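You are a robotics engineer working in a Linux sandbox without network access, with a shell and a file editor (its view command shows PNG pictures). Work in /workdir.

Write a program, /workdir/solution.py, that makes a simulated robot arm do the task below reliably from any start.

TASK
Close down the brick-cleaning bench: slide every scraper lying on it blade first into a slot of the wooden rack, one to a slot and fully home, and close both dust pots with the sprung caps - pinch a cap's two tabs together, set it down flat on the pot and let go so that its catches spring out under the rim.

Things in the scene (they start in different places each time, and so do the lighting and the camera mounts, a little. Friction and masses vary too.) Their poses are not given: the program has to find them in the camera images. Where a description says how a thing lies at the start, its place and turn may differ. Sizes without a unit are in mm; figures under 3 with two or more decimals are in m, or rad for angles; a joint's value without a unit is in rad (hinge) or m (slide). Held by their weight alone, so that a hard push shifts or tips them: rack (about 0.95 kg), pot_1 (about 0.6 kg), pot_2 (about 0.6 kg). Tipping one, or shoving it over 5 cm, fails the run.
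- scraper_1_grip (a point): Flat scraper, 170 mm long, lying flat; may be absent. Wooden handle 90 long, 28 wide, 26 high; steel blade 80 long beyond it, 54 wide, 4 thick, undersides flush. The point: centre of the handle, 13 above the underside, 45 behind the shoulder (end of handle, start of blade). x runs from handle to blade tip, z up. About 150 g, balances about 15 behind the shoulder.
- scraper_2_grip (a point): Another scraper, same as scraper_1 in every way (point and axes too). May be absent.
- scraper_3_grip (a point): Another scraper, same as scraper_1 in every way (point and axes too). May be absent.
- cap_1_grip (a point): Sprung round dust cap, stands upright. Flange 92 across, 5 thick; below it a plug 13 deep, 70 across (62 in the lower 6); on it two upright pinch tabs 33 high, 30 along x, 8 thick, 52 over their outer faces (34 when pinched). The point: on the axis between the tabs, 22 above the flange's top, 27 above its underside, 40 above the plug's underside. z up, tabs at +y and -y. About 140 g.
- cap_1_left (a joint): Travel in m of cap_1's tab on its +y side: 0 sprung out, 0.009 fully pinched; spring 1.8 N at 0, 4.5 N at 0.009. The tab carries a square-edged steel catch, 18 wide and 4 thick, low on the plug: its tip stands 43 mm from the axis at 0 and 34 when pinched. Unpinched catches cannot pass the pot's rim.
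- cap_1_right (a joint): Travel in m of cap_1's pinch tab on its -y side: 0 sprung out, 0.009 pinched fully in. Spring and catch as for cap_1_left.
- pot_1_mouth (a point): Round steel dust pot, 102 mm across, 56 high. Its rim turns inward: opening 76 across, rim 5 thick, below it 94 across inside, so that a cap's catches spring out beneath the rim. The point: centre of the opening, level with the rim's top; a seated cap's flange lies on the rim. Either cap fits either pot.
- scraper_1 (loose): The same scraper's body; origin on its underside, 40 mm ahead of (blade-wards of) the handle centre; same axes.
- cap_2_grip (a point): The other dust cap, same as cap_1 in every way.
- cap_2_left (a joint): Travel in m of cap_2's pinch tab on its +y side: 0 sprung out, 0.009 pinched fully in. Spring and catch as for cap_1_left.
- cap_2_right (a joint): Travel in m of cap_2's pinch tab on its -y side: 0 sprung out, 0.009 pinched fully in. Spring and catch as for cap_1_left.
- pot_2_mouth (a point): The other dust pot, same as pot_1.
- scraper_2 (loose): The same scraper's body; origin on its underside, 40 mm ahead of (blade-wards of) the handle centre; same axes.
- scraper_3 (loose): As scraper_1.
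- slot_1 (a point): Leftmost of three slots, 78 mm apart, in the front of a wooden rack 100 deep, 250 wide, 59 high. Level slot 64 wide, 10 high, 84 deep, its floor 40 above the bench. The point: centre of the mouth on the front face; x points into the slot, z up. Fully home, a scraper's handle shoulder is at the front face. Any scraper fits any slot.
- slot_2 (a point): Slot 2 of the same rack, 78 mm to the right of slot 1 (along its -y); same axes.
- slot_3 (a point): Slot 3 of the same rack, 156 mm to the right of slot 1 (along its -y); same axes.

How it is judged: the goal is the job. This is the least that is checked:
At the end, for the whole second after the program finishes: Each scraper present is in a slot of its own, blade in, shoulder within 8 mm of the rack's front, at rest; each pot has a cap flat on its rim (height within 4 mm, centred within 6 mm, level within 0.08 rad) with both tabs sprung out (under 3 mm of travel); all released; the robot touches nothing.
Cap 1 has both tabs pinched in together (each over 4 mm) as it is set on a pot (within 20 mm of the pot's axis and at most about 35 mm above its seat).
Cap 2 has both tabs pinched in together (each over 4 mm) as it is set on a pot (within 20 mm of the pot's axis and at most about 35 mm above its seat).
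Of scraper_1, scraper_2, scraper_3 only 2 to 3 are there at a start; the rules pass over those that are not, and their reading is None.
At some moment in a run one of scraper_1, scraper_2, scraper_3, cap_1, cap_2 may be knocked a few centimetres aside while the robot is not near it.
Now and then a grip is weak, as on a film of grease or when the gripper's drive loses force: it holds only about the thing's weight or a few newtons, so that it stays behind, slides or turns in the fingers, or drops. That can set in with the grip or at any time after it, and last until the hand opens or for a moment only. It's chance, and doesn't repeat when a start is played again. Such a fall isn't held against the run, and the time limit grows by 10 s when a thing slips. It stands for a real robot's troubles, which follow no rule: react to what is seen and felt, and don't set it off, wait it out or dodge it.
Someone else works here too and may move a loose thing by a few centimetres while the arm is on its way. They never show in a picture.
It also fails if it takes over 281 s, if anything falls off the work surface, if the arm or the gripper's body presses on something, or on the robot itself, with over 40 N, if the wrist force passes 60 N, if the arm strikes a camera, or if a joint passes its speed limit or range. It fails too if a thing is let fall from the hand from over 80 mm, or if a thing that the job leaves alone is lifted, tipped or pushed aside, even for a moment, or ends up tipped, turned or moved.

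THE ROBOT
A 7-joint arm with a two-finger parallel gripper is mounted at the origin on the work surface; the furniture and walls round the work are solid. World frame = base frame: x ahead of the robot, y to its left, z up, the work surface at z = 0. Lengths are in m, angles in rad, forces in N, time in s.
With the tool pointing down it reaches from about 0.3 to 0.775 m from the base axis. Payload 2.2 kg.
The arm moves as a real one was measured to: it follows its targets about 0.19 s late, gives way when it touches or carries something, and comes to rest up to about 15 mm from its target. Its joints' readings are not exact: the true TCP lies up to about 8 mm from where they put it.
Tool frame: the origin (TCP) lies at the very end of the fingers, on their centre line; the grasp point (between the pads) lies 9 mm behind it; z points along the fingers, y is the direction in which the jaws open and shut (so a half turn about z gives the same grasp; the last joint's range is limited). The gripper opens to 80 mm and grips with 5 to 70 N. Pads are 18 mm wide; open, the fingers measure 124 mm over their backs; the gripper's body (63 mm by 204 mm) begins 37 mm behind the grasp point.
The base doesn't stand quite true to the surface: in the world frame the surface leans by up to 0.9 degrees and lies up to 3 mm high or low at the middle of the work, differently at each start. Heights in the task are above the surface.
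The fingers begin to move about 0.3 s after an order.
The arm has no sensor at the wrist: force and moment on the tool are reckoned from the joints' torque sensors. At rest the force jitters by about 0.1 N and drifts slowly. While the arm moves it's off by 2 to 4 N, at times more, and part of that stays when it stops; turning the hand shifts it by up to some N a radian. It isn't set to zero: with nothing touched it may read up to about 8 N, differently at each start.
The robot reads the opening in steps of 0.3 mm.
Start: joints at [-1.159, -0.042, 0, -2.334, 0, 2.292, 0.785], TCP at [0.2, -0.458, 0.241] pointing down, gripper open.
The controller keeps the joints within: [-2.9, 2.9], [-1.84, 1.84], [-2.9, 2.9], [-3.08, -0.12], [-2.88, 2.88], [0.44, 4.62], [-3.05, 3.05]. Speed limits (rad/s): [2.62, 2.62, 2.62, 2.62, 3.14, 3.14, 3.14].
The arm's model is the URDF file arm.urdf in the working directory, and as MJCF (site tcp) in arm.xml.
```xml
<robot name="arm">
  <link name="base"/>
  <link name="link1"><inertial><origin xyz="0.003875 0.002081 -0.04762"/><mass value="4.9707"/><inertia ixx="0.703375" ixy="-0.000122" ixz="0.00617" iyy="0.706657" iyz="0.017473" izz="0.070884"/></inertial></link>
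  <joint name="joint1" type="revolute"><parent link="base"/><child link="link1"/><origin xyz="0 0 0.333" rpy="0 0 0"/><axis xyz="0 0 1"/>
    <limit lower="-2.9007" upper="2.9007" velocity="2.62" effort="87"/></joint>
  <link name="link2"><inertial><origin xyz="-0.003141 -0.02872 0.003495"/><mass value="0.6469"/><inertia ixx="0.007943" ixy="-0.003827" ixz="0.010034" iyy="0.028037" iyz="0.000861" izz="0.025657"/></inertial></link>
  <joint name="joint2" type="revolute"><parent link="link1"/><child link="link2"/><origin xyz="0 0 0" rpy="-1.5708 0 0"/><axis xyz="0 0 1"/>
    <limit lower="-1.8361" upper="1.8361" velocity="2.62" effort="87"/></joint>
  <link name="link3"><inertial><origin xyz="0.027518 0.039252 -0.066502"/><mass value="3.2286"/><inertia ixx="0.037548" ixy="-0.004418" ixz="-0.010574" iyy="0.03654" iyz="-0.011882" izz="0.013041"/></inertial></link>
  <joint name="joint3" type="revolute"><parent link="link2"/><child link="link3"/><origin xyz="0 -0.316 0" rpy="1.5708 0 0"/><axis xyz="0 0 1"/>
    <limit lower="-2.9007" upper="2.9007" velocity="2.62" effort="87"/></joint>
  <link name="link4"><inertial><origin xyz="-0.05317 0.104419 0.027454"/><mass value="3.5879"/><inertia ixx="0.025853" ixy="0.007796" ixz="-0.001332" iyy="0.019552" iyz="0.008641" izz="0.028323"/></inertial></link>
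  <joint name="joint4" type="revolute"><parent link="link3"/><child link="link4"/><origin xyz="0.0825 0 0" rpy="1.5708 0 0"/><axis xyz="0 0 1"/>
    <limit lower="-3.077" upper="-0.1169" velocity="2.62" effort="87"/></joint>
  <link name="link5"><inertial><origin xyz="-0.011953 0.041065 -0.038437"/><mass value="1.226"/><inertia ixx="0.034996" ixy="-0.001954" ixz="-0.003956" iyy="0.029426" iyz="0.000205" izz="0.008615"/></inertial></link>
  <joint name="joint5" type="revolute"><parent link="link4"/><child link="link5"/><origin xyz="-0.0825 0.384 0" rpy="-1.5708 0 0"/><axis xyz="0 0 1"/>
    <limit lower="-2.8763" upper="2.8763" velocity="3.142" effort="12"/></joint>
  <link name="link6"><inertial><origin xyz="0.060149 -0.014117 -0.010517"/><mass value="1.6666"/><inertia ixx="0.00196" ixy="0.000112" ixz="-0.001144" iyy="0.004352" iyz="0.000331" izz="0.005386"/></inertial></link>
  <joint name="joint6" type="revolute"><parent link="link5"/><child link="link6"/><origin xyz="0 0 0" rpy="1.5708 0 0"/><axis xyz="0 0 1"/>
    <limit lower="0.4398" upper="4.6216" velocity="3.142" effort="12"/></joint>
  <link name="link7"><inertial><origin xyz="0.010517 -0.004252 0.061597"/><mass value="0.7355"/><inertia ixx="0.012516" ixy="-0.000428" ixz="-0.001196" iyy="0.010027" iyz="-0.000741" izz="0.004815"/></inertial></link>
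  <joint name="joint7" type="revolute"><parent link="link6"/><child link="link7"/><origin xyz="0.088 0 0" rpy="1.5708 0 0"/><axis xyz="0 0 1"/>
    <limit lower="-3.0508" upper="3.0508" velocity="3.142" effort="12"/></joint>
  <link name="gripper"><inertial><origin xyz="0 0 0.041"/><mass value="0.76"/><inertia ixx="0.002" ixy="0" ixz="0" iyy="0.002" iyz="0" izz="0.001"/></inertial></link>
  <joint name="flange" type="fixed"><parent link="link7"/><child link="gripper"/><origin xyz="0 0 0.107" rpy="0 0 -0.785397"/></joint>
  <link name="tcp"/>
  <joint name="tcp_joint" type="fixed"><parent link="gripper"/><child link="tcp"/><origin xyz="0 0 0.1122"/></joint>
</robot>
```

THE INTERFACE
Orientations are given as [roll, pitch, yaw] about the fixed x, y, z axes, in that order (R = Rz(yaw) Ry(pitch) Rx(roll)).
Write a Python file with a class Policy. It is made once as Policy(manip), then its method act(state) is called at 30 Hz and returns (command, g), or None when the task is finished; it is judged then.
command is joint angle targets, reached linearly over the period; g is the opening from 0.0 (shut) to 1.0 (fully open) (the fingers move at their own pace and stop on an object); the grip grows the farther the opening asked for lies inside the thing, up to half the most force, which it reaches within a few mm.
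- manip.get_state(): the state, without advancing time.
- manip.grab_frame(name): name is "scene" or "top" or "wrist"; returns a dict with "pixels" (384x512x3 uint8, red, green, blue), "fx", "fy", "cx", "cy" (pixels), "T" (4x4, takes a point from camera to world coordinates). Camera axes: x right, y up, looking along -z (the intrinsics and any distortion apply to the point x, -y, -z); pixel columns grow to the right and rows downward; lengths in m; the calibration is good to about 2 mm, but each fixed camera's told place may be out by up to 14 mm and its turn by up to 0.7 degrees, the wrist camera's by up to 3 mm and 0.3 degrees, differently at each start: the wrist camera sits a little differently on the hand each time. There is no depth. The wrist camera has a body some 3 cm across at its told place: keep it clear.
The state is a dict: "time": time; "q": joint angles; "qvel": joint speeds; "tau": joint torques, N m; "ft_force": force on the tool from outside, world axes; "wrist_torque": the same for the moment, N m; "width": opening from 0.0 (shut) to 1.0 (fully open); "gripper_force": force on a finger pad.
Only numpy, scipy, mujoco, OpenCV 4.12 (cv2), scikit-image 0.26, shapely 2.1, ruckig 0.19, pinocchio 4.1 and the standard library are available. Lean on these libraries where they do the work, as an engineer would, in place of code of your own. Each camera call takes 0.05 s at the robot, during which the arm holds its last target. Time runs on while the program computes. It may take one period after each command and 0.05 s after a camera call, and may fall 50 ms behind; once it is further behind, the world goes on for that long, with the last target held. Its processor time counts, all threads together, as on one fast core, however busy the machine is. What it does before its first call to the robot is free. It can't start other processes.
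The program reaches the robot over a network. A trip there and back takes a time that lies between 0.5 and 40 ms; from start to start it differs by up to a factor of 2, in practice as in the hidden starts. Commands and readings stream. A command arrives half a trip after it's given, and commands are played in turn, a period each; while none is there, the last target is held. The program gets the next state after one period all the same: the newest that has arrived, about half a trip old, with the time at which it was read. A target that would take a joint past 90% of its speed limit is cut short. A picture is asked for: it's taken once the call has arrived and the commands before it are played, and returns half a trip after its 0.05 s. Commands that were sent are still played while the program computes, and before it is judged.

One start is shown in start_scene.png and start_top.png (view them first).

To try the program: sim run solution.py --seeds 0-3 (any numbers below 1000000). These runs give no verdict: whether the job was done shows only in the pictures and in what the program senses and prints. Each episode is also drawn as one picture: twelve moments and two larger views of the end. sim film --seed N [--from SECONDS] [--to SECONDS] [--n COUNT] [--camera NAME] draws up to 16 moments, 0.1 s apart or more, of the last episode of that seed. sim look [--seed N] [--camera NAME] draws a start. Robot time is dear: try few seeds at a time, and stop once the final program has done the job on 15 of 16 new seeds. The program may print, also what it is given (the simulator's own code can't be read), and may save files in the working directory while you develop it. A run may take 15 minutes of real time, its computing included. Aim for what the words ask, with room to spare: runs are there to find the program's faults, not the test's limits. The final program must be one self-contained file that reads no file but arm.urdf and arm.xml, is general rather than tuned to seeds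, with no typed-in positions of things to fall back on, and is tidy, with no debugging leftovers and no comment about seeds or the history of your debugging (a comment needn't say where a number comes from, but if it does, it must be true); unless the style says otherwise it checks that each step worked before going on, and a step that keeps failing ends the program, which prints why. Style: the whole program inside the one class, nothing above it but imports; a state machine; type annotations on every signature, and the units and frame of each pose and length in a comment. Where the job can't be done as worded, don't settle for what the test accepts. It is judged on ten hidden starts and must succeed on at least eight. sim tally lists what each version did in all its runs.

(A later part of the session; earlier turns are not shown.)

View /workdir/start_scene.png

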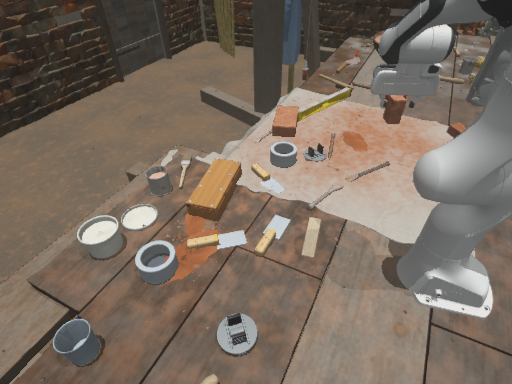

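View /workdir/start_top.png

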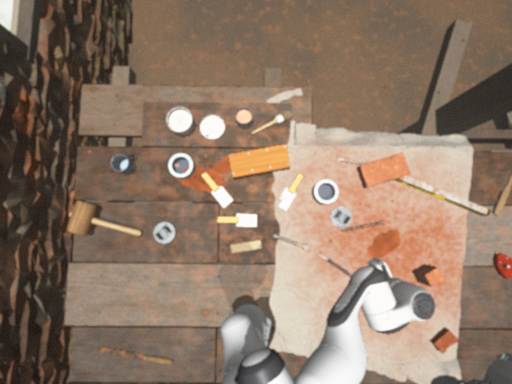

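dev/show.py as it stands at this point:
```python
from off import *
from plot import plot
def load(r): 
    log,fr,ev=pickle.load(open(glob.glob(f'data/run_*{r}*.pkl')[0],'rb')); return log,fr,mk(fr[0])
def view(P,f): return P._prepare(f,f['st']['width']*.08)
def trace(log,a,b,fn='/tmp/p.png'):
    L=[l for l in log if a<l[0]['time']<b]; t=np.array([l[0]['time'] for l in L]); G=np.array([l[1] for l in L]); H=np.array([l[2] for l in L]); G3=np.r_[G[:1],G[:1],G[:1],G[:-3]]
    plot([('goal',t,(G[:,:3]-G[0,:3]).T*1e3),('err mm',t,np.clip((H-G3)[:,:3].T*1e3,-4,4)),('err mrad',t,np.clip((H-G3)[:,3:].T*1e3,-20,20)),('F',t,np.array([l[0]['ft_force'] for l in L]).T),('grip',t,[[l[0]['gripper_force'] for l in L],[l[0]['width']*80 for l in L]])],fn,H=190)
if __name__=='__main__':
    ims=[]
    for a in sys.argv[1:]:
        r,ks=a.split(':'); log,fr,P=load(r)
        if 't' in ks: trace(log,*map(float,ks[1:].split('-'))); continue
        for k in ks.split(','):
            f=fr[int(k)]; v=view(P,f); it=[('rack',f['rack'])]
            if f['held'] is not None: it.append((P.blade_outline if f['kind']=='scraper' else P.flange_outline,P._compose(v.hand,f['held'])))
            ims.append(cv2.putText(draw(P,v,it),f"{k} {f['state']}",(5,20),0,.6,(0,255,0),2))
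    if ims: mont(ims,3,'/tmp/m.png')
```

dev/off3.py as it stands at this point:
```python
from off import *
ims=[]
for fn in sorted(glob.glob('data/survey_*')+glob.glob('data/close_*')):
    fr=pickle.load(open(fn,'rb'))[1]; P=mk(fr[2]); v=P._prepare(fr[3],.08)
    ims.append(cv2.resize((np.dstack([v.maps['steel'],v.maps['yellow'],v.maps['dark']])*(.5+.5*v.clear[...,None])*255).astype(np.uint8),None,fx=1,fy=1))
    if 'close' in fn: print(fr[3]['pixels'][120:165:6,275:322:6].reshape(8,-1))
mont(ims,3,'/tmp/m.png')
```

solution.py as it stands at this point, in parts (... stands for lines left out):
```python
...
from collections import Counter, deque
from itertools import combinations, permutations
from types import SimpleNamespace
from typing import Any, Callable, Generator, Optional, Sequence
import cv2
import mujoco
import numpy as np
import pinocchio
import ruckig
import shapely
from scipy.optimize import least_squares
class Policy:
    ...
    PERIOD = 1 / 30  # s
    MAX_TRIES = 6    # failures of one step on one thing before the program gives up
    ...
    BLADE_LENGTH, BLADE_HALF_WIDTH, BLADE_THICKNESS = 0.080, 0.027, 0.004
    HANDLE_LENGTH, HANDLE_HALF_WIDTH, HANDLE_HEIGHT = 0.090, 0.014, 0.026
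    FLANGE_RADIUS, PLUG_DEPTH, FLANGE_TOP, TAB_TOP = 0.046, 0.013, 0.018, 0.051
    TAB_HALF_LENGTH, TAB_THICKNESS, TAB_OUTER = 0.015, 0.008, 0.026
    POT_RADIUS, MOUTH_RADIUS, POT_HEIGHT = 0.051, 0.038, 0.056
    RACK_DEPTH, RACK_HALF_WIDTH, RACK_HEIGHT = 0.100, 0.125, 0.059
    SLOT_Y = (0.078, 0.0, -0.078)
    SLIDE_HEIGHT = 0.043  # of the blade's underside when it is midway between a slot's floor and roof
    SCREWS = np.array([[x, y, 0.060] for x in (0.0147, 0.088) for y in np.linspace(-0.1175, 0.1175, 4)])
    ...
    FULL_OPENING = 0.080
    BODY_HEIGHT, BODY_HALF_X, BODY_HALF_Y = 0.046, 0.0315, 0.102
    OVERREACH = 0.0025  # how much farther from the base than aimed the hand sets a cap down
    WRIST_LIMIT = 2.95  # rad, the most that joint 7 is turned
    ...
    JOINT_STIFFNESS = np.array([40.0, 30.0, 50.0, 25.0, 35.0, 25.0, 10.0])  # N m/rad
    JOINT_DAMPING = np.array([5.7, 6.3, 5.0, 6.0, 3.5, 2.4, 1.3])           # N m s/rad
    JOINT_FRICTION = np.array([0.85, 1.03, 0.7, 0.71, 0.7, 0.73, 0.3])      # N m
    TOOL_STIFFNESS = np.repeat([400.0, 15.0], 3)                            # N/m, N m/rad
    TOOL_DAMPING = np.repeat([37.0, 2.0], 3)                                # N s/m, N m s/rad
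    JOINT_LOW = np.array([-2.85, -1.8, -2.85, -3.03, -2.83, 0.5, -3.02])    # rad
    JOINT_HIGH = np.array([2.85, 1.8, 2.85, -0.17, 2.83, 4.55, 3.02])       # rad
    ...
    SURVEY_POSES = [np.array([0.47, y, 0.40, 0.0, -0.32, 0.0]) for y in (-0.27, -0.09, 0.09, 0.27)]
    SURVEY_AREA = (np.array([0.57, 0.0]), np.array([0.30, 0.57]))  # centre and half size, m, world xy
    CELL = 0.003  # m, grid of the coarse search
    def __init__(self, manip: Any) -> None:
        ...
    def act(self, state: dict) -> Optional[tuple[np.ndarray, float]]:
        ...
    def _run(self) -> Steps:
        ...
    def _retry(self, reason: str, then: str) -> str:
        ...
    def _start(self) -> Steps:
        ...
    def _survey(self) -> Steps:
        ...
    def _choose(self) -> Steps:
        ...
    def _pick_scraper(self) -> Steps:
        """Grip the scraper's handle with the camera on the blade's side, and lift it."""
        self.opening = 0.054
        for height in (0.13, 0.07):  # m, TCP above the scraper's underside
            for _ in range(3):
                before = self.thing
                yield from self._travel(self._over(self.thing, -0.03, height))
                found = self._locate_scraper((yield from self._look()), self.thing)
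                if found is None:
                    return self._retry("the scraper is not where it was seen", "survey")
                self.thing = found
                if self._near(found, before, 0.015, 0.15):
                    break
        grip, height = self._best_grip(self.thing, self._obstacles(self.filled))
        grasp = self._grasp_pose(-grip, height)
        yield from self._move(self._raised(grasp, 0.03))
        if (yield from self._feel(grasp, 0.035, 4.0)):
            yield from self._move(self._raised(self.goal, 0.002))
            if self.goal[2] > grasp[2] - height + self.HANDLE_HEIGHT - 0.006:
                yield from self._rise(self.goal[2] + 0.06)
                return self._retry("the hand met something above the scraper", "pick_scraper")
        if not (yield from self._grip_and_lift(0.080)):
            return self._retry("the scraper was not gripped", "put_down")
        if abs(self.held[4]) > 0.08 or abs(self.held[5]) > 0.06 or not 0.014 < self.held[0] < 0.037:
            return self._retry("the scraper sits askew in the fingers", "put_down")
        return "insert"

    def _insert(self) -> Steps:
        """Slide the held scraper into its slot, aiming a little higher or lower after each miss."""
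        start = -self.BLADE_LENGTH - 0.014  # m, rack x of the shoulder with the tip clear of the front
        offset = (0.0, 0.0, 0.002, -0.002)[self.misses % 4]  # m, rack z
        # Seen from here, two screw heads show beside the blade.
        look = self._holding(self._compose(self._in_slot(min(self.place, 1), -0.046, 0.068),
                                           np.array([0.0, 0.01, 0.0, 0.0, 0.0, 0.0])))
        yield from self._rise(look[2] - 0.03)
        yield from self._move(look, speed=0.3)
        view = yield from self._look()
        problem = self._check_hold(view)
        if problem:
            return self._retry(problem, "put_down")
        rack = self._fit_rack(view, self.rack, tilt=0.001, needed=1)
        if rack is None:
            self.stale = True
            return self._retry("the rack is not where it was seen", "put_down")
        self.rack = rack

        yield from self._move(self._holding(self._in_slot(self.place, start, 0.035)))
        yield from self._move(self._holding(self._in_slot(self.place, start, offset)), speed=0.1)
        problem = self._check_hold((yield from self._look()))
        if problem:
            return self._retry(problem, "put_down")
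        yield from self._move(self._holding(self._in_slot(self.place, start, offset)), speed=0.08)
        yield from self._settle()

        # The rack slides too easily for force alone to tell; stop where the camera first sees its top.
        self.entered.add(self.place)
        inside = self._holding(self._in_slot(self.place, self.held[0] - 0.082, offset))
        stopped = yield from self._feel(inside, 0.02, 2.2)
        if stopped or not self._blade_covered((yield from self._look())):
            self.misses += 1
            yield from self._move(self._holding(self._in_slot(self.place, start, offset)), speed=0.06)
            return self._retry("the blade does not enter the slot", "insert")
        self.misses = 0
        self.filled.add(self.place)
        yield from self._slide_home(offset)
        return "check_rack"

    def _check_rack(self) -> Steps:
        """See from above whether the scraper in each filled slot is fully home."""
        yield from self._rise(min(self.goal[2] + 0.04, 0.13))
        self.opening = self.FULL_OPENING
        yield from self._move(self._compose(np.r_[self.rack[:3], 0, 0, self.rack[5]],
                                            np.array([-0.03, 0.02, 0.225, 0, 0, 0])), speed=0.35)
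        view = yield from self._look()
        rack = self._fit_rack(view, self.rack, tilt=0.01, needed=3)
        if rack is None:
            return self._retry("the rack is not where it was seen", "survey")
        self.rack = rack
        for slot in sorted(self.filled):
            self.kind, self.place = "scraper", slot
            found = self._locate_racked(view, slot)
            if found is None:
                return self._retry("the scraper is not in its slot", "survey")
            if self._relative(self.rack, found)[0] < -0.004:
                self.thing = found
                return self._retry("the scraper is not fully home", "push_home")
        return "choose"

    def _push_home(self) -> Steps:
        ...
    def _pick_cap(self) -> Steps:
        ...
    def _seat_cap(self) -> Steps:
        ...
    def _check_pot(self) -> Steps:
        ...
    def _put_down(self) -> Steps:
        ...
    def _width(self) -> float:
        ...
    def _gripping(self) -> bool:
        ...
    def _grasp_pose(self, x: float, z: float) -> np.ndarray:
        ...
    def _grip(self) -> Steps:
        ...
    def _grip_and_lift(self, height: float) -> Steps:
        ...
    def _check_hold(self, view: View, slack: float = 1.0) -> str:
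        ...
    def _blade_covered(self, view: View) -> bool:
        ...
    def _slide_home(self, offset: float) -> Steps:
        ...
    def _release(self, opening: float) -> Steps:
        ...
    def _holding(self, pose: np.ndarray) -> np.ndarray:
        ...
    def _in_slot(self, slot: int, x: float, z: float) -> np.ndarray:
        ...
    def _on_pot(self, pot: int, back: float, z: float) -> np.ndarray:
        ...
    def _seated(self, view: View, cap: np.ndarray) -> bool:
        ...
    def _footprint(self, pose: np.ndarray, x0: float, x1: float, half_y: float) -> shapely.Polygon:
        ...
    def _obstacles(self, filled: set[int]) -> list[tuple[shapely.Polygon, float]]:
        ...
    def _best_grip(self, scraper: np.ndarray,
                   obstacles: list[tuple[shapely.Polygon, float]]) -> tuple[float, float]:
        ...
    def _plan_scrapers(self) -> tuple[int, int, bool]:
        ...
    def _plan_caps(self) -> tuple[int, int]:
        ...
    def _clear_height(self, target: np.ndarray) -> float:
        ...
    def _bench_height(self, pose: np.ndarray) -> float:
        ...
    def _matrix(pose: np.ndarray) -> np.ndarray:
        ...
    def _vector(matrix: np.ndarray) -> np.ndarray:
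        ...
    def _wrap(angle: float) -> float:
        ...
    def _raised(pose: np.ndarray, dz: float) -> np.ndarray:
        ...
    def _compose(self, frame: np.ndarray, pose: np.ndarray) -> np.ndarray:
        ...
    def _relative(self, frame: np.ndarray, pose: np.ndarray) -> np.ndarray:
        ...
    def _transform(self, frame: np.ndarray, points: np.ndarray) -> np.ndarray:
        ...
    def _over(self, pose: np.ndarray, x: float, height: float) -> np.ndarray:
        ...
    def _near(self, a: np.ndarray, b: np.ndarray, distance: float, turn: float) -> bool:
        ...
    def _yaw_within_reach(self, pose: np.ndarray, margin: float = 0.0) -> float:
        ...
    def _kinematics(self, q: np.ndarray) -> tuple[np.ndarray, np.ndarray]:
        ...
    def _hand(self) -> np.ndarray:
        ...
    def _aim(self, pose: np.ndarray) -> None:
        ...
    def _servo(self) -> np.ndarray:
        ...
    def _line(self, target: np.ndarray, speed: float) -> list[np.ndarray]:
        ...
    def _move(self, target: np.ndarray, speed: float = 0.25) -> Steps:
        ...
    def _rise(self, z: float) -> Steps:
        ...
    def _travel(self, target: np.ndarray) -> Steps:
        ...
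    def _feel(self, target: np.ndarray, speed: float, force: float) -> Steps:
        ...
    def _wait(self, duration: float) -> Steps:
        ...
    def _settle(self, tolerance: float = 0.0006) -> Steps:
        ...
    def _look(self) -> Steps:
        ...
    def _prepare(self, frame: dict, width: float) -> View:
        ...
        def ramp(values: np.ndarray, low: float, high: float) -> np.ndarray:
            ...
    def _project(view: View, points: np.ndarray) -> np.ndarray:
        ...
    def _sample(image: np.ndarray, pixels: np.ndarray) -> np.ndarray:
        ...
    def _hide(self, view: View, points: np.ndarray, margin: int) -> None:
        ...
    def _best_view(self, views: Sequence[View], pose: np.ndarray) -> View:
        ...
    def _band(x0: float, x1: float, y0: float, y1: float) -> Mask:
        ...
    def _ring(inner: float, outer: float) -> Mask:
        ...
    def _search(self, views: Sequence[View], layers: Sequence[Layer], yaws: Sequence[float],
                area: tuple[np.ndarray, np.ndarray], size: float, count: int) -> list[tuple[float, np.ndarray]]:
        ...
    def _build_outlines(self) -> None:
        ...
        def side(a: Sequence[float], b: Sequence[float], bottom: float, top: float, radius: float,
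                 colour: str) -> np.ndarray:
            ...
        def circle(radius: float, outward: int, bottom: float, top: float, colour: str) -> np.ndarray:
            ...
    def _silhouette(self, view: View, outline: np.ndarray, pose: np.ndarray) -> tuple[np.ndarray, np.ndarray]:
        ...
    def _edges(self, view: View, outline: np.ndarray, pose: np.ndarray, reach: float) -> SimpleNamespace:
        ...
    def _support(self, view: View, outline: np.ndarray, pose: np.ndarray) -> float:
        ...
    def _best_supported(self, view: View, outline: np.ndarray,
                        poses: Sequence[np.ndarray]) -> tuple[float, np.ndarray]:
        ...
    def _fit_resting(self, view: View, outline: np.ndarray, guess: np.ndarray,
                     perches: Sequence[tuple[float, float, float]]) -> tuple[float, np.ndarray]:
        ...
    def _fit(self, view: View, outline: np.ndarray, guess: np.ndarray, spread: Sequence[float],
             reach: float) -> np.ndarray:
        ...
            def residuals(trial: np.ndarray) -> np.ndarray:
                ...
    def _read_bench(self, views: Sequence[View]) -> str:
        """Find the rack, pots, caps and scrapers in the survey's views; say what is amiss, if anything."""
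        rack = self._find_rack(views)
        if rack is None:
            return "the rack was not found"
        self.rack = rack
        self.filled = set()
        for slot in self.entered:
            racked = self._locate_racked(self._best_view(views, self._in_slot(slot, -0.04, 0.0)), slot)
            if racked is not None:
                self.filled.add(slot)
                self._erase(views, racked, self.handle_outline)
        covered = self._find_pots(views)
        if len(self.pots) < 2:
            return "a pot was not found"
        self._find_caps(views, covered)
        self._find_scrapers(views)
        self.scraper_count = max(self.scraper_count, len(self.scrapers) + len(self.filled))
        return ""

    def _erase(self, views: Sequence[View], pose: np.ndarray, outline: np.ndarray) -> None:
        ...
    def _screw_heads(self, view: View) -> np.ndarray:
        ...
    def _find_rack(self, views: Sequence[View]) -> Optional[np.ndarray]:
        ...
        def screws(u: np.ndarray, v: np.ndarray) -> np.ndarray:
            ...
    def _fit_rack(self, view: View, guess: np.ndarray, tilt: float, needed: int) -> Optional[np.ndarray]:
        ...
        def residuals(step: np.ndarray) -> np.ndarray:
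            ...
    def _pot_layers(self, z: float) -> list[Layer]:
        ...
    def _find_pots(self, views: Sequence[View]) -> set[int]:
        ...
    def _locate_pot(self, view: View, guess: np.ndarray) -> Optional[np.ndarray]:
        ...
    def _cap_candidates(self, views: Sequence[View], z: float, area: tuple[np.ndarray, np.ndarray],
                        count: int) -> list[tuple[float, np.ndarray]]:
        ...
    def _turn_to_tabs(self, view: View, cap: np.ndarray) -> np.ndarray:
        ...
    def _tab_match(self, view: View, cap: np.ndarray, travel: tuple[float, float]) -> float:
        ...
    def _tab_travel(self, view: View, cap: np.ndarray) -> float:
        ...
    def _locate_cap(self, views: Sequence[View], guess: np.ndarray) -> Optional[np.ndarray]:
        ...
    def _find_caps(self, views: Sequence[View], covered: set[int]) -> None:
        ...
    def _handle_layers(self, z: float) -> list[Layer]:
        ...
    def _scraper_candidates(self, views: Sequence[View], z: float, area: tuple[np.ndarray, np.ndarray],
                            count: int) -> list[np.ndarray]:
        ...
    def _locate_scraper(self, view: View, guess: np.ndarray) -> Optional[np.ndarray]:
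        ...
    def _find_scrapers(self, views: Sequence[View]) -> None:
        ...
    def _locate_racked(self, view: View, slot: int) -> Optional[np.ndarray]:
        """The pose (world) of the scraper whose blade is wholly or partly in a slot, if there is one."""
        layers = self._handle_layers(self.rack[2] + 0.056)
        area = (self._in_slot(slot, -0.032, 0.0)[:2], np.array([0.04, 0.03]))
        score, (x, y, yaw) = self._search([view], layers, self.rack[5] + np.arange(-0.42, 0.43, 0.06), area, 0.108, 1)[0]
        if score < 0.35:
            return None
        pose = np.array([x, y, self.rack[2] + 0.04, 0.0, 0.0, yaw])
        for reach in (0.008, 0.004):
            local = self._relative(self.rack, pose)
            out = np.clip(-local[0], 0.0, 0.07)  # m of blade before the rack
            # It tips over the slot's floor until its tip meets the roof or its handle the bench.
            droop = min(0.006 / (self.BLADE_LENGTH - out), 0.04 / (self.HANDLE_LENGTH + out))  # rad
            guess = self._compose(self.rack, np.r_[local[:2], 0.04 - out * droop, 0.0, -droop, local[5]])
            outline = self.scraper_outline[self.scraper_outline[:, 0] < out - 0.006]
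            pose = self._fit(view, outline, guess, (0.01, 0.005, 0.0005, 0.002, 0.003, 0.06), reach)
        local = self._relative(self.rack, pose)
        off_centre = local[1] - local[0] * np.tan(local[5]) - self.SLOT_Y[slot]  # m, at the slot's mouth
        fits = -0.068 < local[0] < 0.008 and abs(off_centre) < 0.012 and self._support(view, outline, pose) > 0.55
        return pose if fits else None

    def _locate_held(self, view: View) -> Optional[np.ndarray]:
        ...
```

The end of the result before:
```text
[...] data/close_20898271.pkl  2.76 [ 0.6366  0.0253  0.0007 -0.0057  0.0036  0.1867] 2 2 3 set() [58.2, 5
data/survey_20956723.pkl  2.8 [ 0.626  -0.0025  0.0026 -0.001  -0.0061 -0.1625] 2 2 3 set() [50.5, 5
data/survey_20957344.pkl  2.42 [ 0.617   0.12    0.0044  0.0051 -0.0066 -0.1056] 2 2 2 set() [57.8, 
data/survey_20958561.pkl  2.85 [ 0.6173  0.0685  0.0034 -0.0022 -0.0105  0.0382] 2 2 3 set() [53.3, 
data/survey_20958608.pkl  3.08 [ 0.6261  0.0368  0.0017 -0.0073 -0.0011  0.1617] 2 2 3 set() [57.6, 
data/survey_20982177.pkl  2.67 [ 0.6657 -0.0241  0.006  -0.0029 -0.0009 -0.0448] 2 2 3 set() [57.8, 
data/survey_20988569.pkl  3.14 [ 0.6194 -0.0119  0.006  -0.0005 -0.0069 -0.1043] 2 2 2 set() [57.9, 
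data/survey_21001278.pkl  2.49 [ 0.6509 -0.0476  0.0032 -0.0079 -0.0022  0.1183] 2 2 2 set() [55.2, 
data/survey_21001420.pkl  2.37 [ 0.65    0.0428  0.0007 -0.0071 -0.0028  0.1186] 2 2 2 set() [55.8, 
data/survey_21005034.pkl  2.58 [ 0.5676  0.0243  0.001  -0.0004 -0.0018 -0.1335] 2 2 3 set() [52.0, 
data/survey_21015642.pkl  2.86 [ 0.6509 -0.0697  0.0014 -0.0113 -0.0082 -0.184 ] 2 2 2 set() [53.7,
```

```bash
cd /workdir; sed -e 's/^        if score < 0.35:/        print("score",score,self._relative(self.rack,np.array([x,y,0,0,0,yaw])))\n&/' -e 's/^        return pose if fits else None/        print(local,off_centre,self._support(view, outline, pose)); self.dbg=(outline,pose)\n&/' solution.py > /tmp/solution.py; cat > /tmp/o9.py <<'EOF'
import sys; sys.path[:0]=['/tmp']; import solution; sys.path[:0]=['dev']
from show import *
ims=[]
for r,k in (('526',34),('251',44)):
  log,fr,P=load(r); vs=[view(P,x) for x in fr[k-3:k+1]]; P.rack=P._find_rack(vs)
  for i in ((0,2) if r=='526' else (0,1)):
    v=P._best_view(vs,P._in_slot(i,-.04,0)); P._locate_racked(v,i); u=P._project(v,P._in_slot(i,-.04,0)[None,:3])[0].astype(int)
    ims.append(draw(P,v,[P.dbg],4)[max(u[1]-60,0)*4:(max(u[1]-60,0)+120)*4,(u[0]-70)*4:(u[0]+70)*4])
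mont(ims,2,'/tmp/m.png')
EOF
python /tmp/o9.py
```

View /tmp/m.png

```text
score 0.9688788056373596 [-0.002   0.0777 -0.0014  0.0083  0.0025  0.    ]
[-0.0003  0.0773  0.0399  0.0001 -0.0752  0.0028] -0.000674886295211119 0.5842696629213483
score 0.9622343182563782 [-0.0079 -0.0776 -0.0027  0.0083  0.0025  0.    ]
[-0.0034 -0.0793  0.0397  0.0001 -0.0783  0.0008] -0.001285689645869753 0.5274725274725275
score 0.979271650314331 [ 0.001   0.0796 -0.0036  0.0051 -0.001  -0.    ]
[ 0.0045  0.08    0.0399  0.     -0.0751 -0.0013] 0.0019712458281115897 1.0
score 0.9649543166160583 [-0.0019 -0.0015 -0.004   0.0051 -0.0007 -0.06  ]
[ 0.0005 -0.0022  0.04   -0.0004 -0.0751 -0.0715] -0.002133823323559145 0.691358024691358
```

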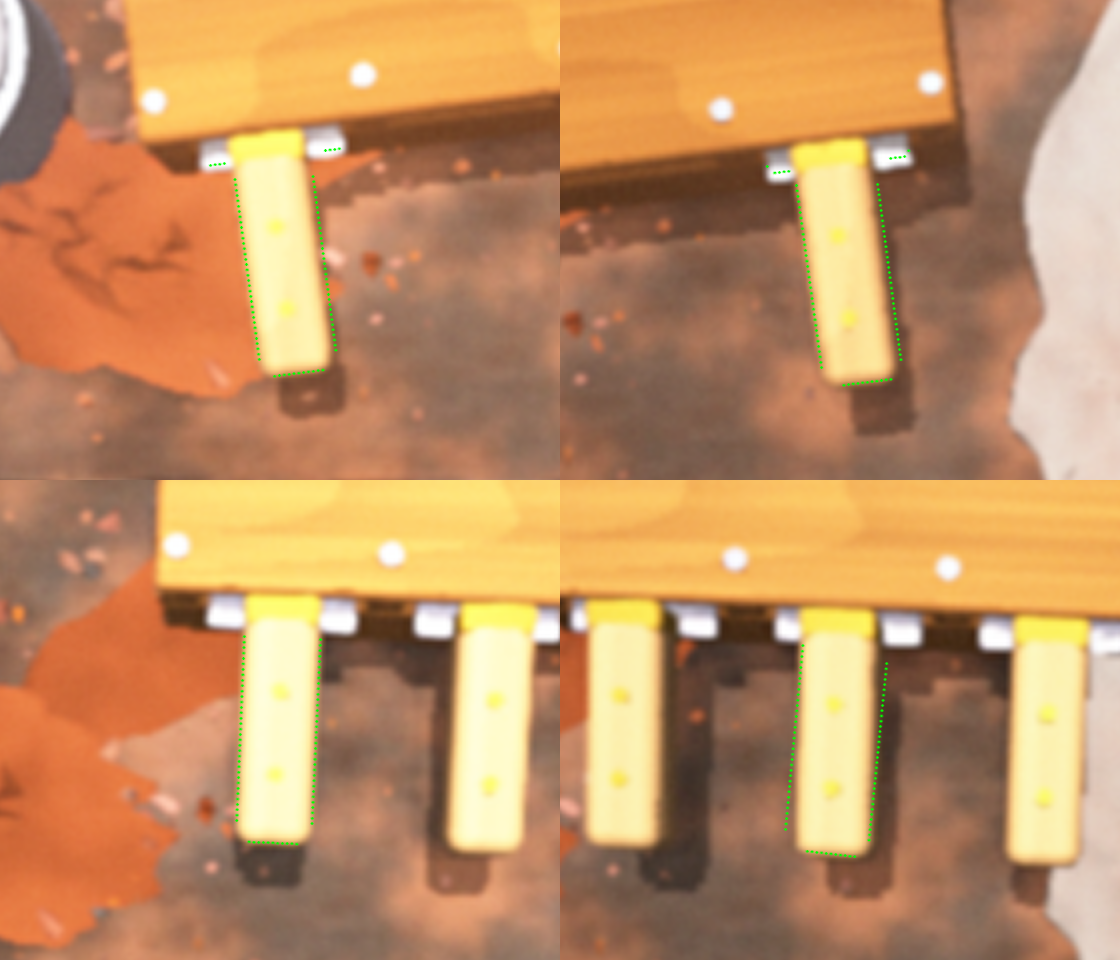

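```bash
cd /workdir; python - <<'EOF'
exec(open('dev/ed.py').read())
rep('''        fits = -0.068 < local[0] < 0.008 and abs(off_centre) < 0.012 and self._support(view, outline, pose) > 0.55
        return pose if fits else None''','''        in_slot = -0.068 < local[0] < 0.008 and abs(off_centre) < 0.012
        return pose if in_slot and score + self._support(view, outline, pose) > 1.1 else None''')
rep('''        self.filled = set()
        for slot in self.entered:''','''        seen = set()
        for slot in self.entered:''')
rep('''                self.filled.add(slot)
                self._erase(views, racked, self.handle_outline)
''','''                seen.add(slot)
                self._erase(views, racked, self.handle_outline)
        self.filled |= seen
''')
rep("len(self.scrapers) + len(self.filled))\n        return \"\"","len(self.scrapers) + len(seen))\n        return \"\"")
rep('''            if found is None:
                return self._retry("the scraper is not in its slot"''','''            if found is None:
                self.filled.discard(slot)
                return self._retry("the scraper is not in its slot"''')
EOF
cat > dev/inj.txt <<'EOF'


_B2 = Policy
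class Policy(_B2):
    done = None
    def once(s,k):
        s.done = s.done or set(); r = k not in s.done; s.done.add(k); return r
    def _slide_home(s,o):
        if s.once('half'):
            s.say('INJ half'); yield from s._move(s._holding(s._in_slot(s.place,-.035,o)),.035); yield from s._release(.046)
        else: yield from super()._slide_home(o)
    def _look(s):
        if s.cur=='insert' and 'half' in (s.done or ()) and s.once('drop'):
            s.say('INJ drop scraper'); s.opening=.036; yield from s._wait(.9); s.opening=0; yield from s._wait(.8)
        if s.cur=='seat_cap' and s.once('dropc'):
            s.say('INJ drop cap'); s.opening=.06; yield from s._wait(1); s.opening=0; yield from s._wait(1)
        return (yield from super()._look())
    def _in_slot(s,slot,x,z):
        if s.cur=='insert' and x<-.05 and abs(z)<.003 and 'drop' in (s.done or ()) and s.failures[("the blade does not enter the slot",'scraper',s.place)]==0 and 'miss' not in s.done: z+=.0055
        if s.misses and s.done: s.done.add('miss')
        return super()._in_slot(slot,x,z)
EOF
mv data/run_* data/old; cat solution.py dev/wrap.txt dev/inj.txt > dev/dbg.py; time sim run dev/dbg.py --seeds 10-11; tail -n 300 data/run_*.txt | grep -v "feel False\|choose"
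```

```text
seed 10: ran (225.91 s, 10.93 s of it while the program computed)
  peaks (forces smoothed over 0.04 s; joint_speed as a share of its limit): {'wrist_N': 9.69, 'joint_speed': 0.65}; upsets: ['scraper_3 knocked at 53.6 s']
  printed:
    data/run_24964_937.pkl
    Recovering at 32 s: the scraper is not fully home.
    Recovering at 41 s: the scraper is not fully home.
    Recovering at 66 s: the grip has failed.
    Recovering at 98 s: the blade does not enter the slot.
    Recovering at 100 s: the rack is not where it was seen.
    Recovering at 175 s: the thing has slipped in the fingers.
    Done: 3 scrapers racked and 2 pots closed.
seed 11: ran (171.86 s, 8.68 s of it while the program computed)
  peaks (forces smoothed over 0.04 s; joint_speed as a share of its limit): {'wrist_N': 7.23, 'joint_speed': 0.74}; upsets: ['cap_1 knocked at 24.0 s']
  printed:
    data/run_24965_719.pkl
    Recovering at 35 s: the scraper is not fully home.
    Recovering at 60 s: the grip has failed.
    Recovering at 87 s: the blade does not enter the slot.
    Recovering at 113 s: the grip has failed.
    Done: 2 scrapers racked and 2 pots closed.
seed 10 drawn, picture: /workdir/pics/film_24_10.png
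seed 11 drawn, picture: /workdir/pics/film_24_11.png
2 run
==> data/run_24964_937.txt <==
0.0 f-1 == start 0
0.2 f0 == survey 0
7.8 f4   rack [ 569.1   25.1    2.5    1.8    0.8 -134.8] 8
7.8 f4   bench 3 2 set() set()
9.6 f4 == pick_scraper 1
11.9 f5   scr [ 443.5   17.6    2.3    0.4   -0.9 1670.5]
13.5 f6   scr [ 443.2   16.7    1.2    0.5   -3.  1670.9]
18.2 f7   held [21.7  2.1 -7.1  0.   0.1 -5.3] 27.6
19.2 f7 == insert 1
22.0 f8   held [21.7  2.  -7.3  0.   0.2 -5.5] 27.6
22.0 f8   rack [ 566.4   27.5    2.1    1.8    0.8 -130.6] 2
24.2 f9   held [21.6  2.  -7.2  0.  -0.1 -5.2] 27.6
27.6 f10   covered True [6.5 6.4 6.4 6.6 6.9 2.3]
27.6 f10 INJ half
29.8 f10 == check_rack 1
32.1 f11   rack [ 566.8   25.4    1.8    0.9   -0.  -132.6] 8
32.1 f11   racked 1 [ -33.1   -0.2   35.7    0.  -127.9   -2.4]
32.1 f11 RETRY the scraper is not fully home
32.1 f11 == push_home 1
38.3 f11 == check_rack 1
40.5 f12   rack [ 566.8   25.3    1.8    0.2   -0.7 -132.8] 8
40.5 f12   racked 1 [ -33.3   -0.8   35.6   -0.  -127.7    0.5]
40.5 f12 RETRY the scraper is not fully home
40.5 f12 == push_home 1
49.6 f12 == check_rack 1
51.8 f13   rack [ 566.8   25.3    1.8   -0.6   -1.2 -132.8] 8
51.8 f13   racked 1 [ -2.3   1.   39.6  -0.1 -77.9  14.4]
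51.9 f13 == pick_scraper 0
54.5 f14   scr [ 438.5  217.7    4.     0.4   -0.7 1757.4]
55.9 f15   scr [ 438.1  217.1    2.8    0.5   -2.6 1759.4]
60.7 f16   held [20.6  2.1 -7.5  0.  -2.2 -3.7] 27.6
61.6 f16 == insert 0
64.2 f16 INJ drop scraper
66.2 f17 RETRY the grip has failed
66.2 f17 == put_down 0
67.1 f17 == survey 0
74.9 f21   rack [ 568.9   24.6    1.6    0.8   -0.1 -135. ] 8
74.9 f21   racked 1 [  0.4   0.3  39.9  -0.3 -75.1   6.9]
74.9 f21   bench 2 2 {1} set()
74.9 f21 == check_rack 0
78.6 f22   rack [ 566.8   25.3    1.7    0.8   -1.3 -132.7] 8
78.6 f22   racked 1 [  0.    0.9  39.8   0.  -75.6  10.3]
78.7 f22 == pick_scraper 2
80.7 f23   scr [ 431.6 -157.4   -1.9   -0.1   -0.7  343.9]
82.6 f24   scr [ 431.7 -156.9   -0.7    0.1   -1.4  343.7]
87.6 f25   held [21.3  2.1 -6.2 -0.  12.7 -0.2] 27.6
88.5 f25 == insert 2
90.6 f26   held [21.4  1.9 -6.  -0.1  4.9 -5. ] 27.6
90.6 f26   rack [ 566.2   27.6    1.9    0.7   -1.3 -130. ] 2
92.9 f27   held [21.4  2.  -6.  -0.1  4.2 -5.1] 27.6
96.4 f28   covered False [0.2 0.2 0.2 0.2 0.2 0.2]
97.6 f28 RETRY the blade does not enter the slot
97.6 f28 == insert 2
99.7 f29   held [21.4  2.  -6.2 -0.   7.7 -1.7] 27.6
99.7 f29   rack None 0
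99.7 f29 RETRY the rack is not where it was seen
99.7 f29 == put_down 2
104.4 f29   feel True [ 1.6 -0.5  5.4] [-1.3, 0.9, 6.2]
105.3 f29 == survey 2
113.8 f33   rack [587.   22.    2.5   0.4  -1.3 -38. ] 9
113.8 f33   racked 1 [  0.9   0.5  40.    0.6 -75.1   9.1]
113.8 f33   racked 2 None
113.8 f33   bench 2 2 {1} set()
113.8 f33 == check_rack 2
117.7 f34   rack [584.4  20.8   1.7   0.5  -1.1 -36.4] 8
117.7 f34   racked 1 [ -0.1   1.   39.7   0.1 -75.8  11.3]
117.8 f34 == pick_scraper 0
119.2 f35   scr [ 502.6  122.8    2.8    0.6   -1.4 -114.9]
120.9 f36   scr [ 501.2  123.4    2.3    0.7   -2.9 -113.2]
125.5 f37   held [ 19.5   2.1 -25.5   0.   -0.5  -5.5] 26.9
126.5 f37 == insert 0
127.9 f38   held [ 19.5   2.1 -25.6   0.   -1.3  -5.9] 26.9
127.9 f38   rack [585.   23.    2.    0.5  -1.1 -34.7] 2
130.1 f39   held [ 19.5   2.1 -25.5   0.    0.9  -5.2] 26.9
133.0 f40   covered True [6.7 6.8 6.7 6.7 6.7 6.9]
136.5 f40 == check_rack 0
138.8 f41   rack [584.5  20.8   1.6   1.1  -2.1 -36.5] 10
138.8 f41   racked 0 [ -0.6  78.3  39.6   0.1 -76.3  -2.9]
138.8 f41   racked 1 [ -0.1   1.1  39.7   0.1 -75.8  13.1]
138.9 f41 == pick_scraper 2
140.7 f42   scr [ 435.2 -156.7    1.2    0.2   -0.8  339.7]
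142.5 f43   scr [ 433.5 -156.2   -0.9    0.1   -1.4  340.1]
147.3 f44   held [21.4  2.1 -6.  -0.  14.2  0.9] 27.6
148.2 f44 == insert 2
150.2 f45   held [21.4  2.  -6.  -0.1  2.3 -5.3] 27.6
150.2 f45   rack [583.8  23.2   1.9   1.   -2.1 -34.3] 2
152.6 f46   held [21.5  2.  -5.9 -0.1  5.4 -4.3] 27.6
156.1 f47   covered True [6.8 6.8 6.7 6.8 7.  7.1]
159.5 f47 == check_rack 2
161.9 f48   rack [585.1  20.7   1.7   0.1  -1.4 -31.1] 10
161.9 f48   racked 0 [ -0.6  78.4  39.6  -0.2 -76.4   2. ]
161.9 f48   racked 1 [ -0.    1.1  39.7  -0.2 -75.7  13.8]
161.9 f48   racked 2 [ -1.  -77.1  39.7  -0.3 -76.5  -2.9]
162.0 f48 == pick_cap 1
164.0 f49   cap [480.6 375.6   3.7   0.7  -1.7 350. ] 0.0
165.2 f50   cap [479.9 375.9   4.1   1.   -1.9 351.5] 0.0
169.8 f51   held [ -0.5   2.4 -29.3  -0.   -1.2   0.3] 31.7
170.5 f51 == seat_cap 1
172.5 f51 INJ drop cap
174.7 f52   held None 29.7
174.7 f52 RETRY the thing has slipped in the fingers
174.7 f52 == put_down 1
178.2 f52   feel True [ 0.4  0.3 29.3] [-0.4, 0.4, 2.7]
179.1 f52 == pick_cap 1
180.8 f53   cap [479.  377.2   3.9   1.   -1.5 351.2] 0.0
181.9 f54   cap [478.2 377.5   4.2   0.9  -2.1 353.8] 0.0
186.6 f55   held [ -0.7   2.4 -29.5  -0.   -1.2   0.1] 31.7
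187.2 f55 == seat_cap 1
189.5 f56   held [ -0.9   2.5 -29.4  -0.   -1.6   0.1] 31.7
189.5 f56   pot [616.3 305.1  60.    0.   -0.    0. ]
193.7 f56 == check_pot 1
195.6 f57   cap [617.1 302.3  48.   -0.2   0.7 463.4] 0.0
195.6 f57   seated True [-0.5 -1.3  0.7 -0.2  0.7  6.1]
195.8 f57 == pick_cap 0
198.8 f58   cap [ 473.9 -365.4   -1.     0.     0.3  357.5] 0.0
199.9 f59   cap [ 474.2 -364.5   -0.3    0.3    0.5  363.6] 0.0
204.6 f60   held [  0.3   2.3 -30.1  -0.    0.9   0.3] 31.7
205.3 f60 == seat_cap 0
207.6 f61   held [ -0.2   2.1 -29.5  -0.1   0.4   0.3] 31.7
207.6 f61   pot [ 574.8 -213.4   56.5   -0.     0.    -0. ]
210.5 f61   feel True [ 0.5 -0.4  4.1] [-1.7, -0.3, 3.3]
211.4 f61 == check_pot 0
213.2 f62   cap [ 574.8 -214.5   45.6    0.7    0.6 -358.7] 0.001
213.2 f62   seated True [ 0.2  0.7  2.3  0.7  0.6 -0.4]
213.5 f62 == survey 0
221.2 f66   rack [587.6  21.1   2.4  -0.9  -0.1 -35.5] 10
221.2 f66   racked 0 [ -0.7  78.8  39.8   0.4 -75.8  10.4]
221.2 f66   racked 1 [  0.6   0.7  39.9   0.5 -75.2  18.9]
221.2 f66   racked 2 [ -4.3 -81.1  39.6   0.  -79.3 -18. ]
221.2 f66   bench 0 0 {0, 1, 2} {0, 1}
221.2 f66 == check_rack 0
224.2 f67   rack [585.   20.6   1.7   0.5  -0.5 -31.3] 10
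224.2 f67   racked 0 [ -2.4  78.4  39.5   0.  -77.9   3.2]
224.2 f67   racked 1 [  0.3   0.9  39.8   0.  -75.4   7.5]
224.2 f67   racked 2 [ -0.9 -77.2  39.7  -0.3 -76.4  -4.4]

==> data/run_24965_719.txt <==
0.0 f-1 == start 0
0.2 f0 == survey 0
7.8 f4   rack [ 649.5  -71.7   -1.3  -11.2   -7.8 -184. ] 9
7.8 f4   bench 2 2 set() set()
9.5 f4 == pick_scraper 1
13.5 f5   scr [  519.    -10.6    -1.8     0.3    -1.1 -2680.2]
15.2 f6   scr [  520.8    -9.2    -3.8    66.5   -12.1 -2686. ]
20.2 f7   held [21.3 -0.6 -8.  -0.1  4.4  5.6] 27.9
21.2 f7 == insert 1
25.3 f8   held [21.  -0.4 -8.1 -0.1  9.5  6.2] 27.9
25.3 f8   rack [ 648.6  -66.     0.5  -11.3   -7.7 -179.4] 2
27.4 f9   held [21.2 -0.5 -8.  -0.1  8.9  6.2] 27.9
30.4 f10   covered True [7.2 7.2 7.2 7.2 7.1 1.1]
30.4 f10 INJ half
32.7 f10 == check_rack 1
34.9 f11   rack [ 648.5  -69.3    0.1  -17.5  -12.1 -182.3] 10
34.9 f11   racked 1 [ -31.    -1.    36.2    0.1 -122.1   -1.3]
34.9 f11 RETRY the scraper is not fully home
34.9 f11 == push_home 1
43.6 f11 == check_rack 1
45.8 f12   rack [ 648.6  -69.4   -0.1  -18.8  -15.1 -182.2] 9
45.8 f12   racked 1 [ -3.3  -1.9  39.6  -0.3 -78.6  50.2]
45.9 f12 == pick_scraper 0
48.2 f13   scr [ 466.3  204.5   -4.2    0.2   -0.6 1429. ]
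49.7 f14   scr [ 464.8  203.1   -5.6    0.3   -2.7 1428.1]
54.6 f15   held [21.2 -0.4 -7.  -0.   4.3  5.7] 27.6
55.6 f15 == insert 0
57.7 f15 INJ drop scraper
59.6 f16 RETRY the grip has failed
59.6 f16 == put_down 0
60.5 f16 == survey 0
68.5 f20   rack [ 648.9  -71.7   -1.2  -12.    -6.1 -184.3] 10
68.5 f20   racked 1 [ -2.7  -1.6  39.7  -0.2 -77.5  46.6]
68.5 f20   bench 1 2 {1} set()
68.5 f20 == check_rack 0
71.4 f21   rack [ 648.5  -69.3   -0.2  -17.   -13.1 -182.5] 8
71.4 f21   racked 1 [ -3.1  -1.7  39.6  -0.3 -78.3  50.7]
71.5 f21 == pick_scraper 0
72.9 f22   scr [ 592.9   26.4   31.3    0.5 -357.7 -131.8]
74.7 f23   scr [ 591.    28.    28.6  -16.3 -393.6 -134.2]
80.6 f24   held [ 18.7  -0.8 -27.   -0.   18.8  -3.5] 26.9
81.4 f24 == insert 0
82.7 f25   held [ 18.8  -0.7 -27.2  -0.   17.   -4.1] 26.9
82.7 f25   rack [ 649.7  -66.6    0.6  -17.   -13.  -180.1] 2
84.8 f26   held [ 18.9  -0.8 -27.   -0.   18.2  -3.5] 26.9
86.2 f26   feel True [-18.2   3.4  -0.9] [-1.9, 1.5, 1.0]
87.0 f26 RETRY the blade does not enter the slot
87.0 f26 == insert 0
89.0 f27   held [ 18.8  -0.7 -27.1  -0.   18.   -3.7] 26.9
89.0 f27   rack [ 651.8  -66.4    1.   -16.8  -13.3 -193.9] 2
91.1 f28   held [ 18.8  -0.8 -27.   -0.1  17.9  -4.2] 26.9
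93.9 f29   covered True [7. 7. 7. 7. 7. 7.]
97.4 f29 == check_rack 0
99.7 f30   rack [ 650.9  -69.1   -0.   -15.5  -15.3 -198.1] 10
99.7 f30   racked 0 [ -0.1  77.8  39.7   0.4 -75.8   0.6]
99.7 f30   racked 1 [ -3.3  -1.6  39.6  -0.3 -78.6  51.9]
99.8 f30 == pick_cap 0
102.1 f31   cap [ 470.5 -457.3   -0.6   -1.2   -0.7  -61.1] 0.001
103.3 f32   cap [ 471.2 -456.3    0.1   -1.5   -0.5  -45.9] 0.001
108.0 f33   held [ -0.   -0.8 -30.3  -0.1   0.1   0.2] 31.7
108.7 f33 == seat_cap 0
110.7 f33 INJ drop cap
112.9 f34 RETRY the grip has failed
112.9 f34 == put_down 0
113.8 f34 == survey 0
122.0 f38   rack [ 651.1  -70.8   -1.3  -12.9   -6.3 -200.6] 8
122.0 f38   racked 0 [  7.6  81.7  40.   -0.1 -75.1  -1.6]
122.0 f38   racked 1 [ -5.6  -1.8  39.5   0.1 -80.7  48.3]
122.0 f38   bench 0 2 {0, 1} set()
122.0 f38 == check_rack 0
125.2 f39   rack [ 650.7  -69.1   -0.   -16.1  -13.6 -198.5] 10
125.2 f39   racked 0 [  0.   77.6  39.7   0.5 -75.7   0.2]
125.2 f39   racked 1 [ -3.2  -1.5  39.6  -0.3 -78.5  55.2]
125.3 f39 == pick_cap 0
127.3 f40   cap [ 489.2 -326.8   -1.7   -0.9   -0.8 -453.1] 0.0
128.5 f41   cap [ 489.7 -325.8   -1.4   -0.8   -0.9 -443.3] 0.0
133.2 f42   held [ -0.3  -0.6 -30.1  -0.1  -0.1   0.2] 31.7
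133.9 f42 == seat_cap 0
135.9 f43   held [ -0.8  -0.7 -29.7  -0.1  -0.7   0.2] 31.7
135.9 f43   pot [ 575.2 -373.7   56.7   -0.    -0.    -0. ]
138.5 f43   feel True [-0.1 -0.1  4.4] [0.8, 1.5, 2.1]
139.4 f43 == check_pot 0
141.3 f44   cap [ 573.6 -373.9   43.9    0.3   -0.5 -581. ] 0.001
141.3 f44   seated True [-1.1  0.7  0.7  0.3 -0.5 -2.4]
141.5 f44 == pick_cap 1
144.7 f45   cap [ 476.9  390.6   -5.5    0.9   -2.3 -311.6] 0.0
145.9 f46   cap [ 476.3  391.1   -5.     0.9   -2.9 -322.1] 0.0
150.5 f47   held [ -1.3   0.  -28.7  -0.1  -2.8   0.6] 31.7
151.3 f47 == seat_cap 1
153.8 f48   held [ -0.9  -0.1 -29.1  -0.1  -3.3   0.6] 31.7
153.8 f48   pot [659.8 200.   54.7  -0.   -0.    0. ]
156.5 f48   feel True [0.5 0.1 4.8] [-1.4, 0.3, 4.1]
157.4 f48 == check_pot 1
159.3 f49   cap [659.7 198.7  42.9  -0.7   0.6 307. ] 0.001
159.3 f49   seated True [-0.7  0.4  1.1 -0.7  0.6 15. ]
159.4 f49 == survey 1
167.2 f53   rack [ 651.2  -71.1   -1.    -7.7   -6.5 -200. ] 8
167.2 f53   racked 0 [  5.3  81.3  39.9  -0.1 -75.1  -1.9]
167.2 f53   racked 1 [ -2.5  -1.5  39.7  -0.2 -77.5  47.4]
167.2 f53   bench 0 0 {0, 1} {0, 1}
167.2 f53 == check_rack 1
170.4 f54   rack [ 650.5  -69.1   -0.   -16.5  -11.2 -198.6] 10
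170.4 f54   racked 0 [ -0.1  77.5  39.6   0.4 -76.1  -2. ]
170.4 f54   racked 1 [ -3.   -1.6  39.6  -0.5 -78.3  54.8]

real	6m25.226s
user	0m0.039s
sys	0m0.015s
```

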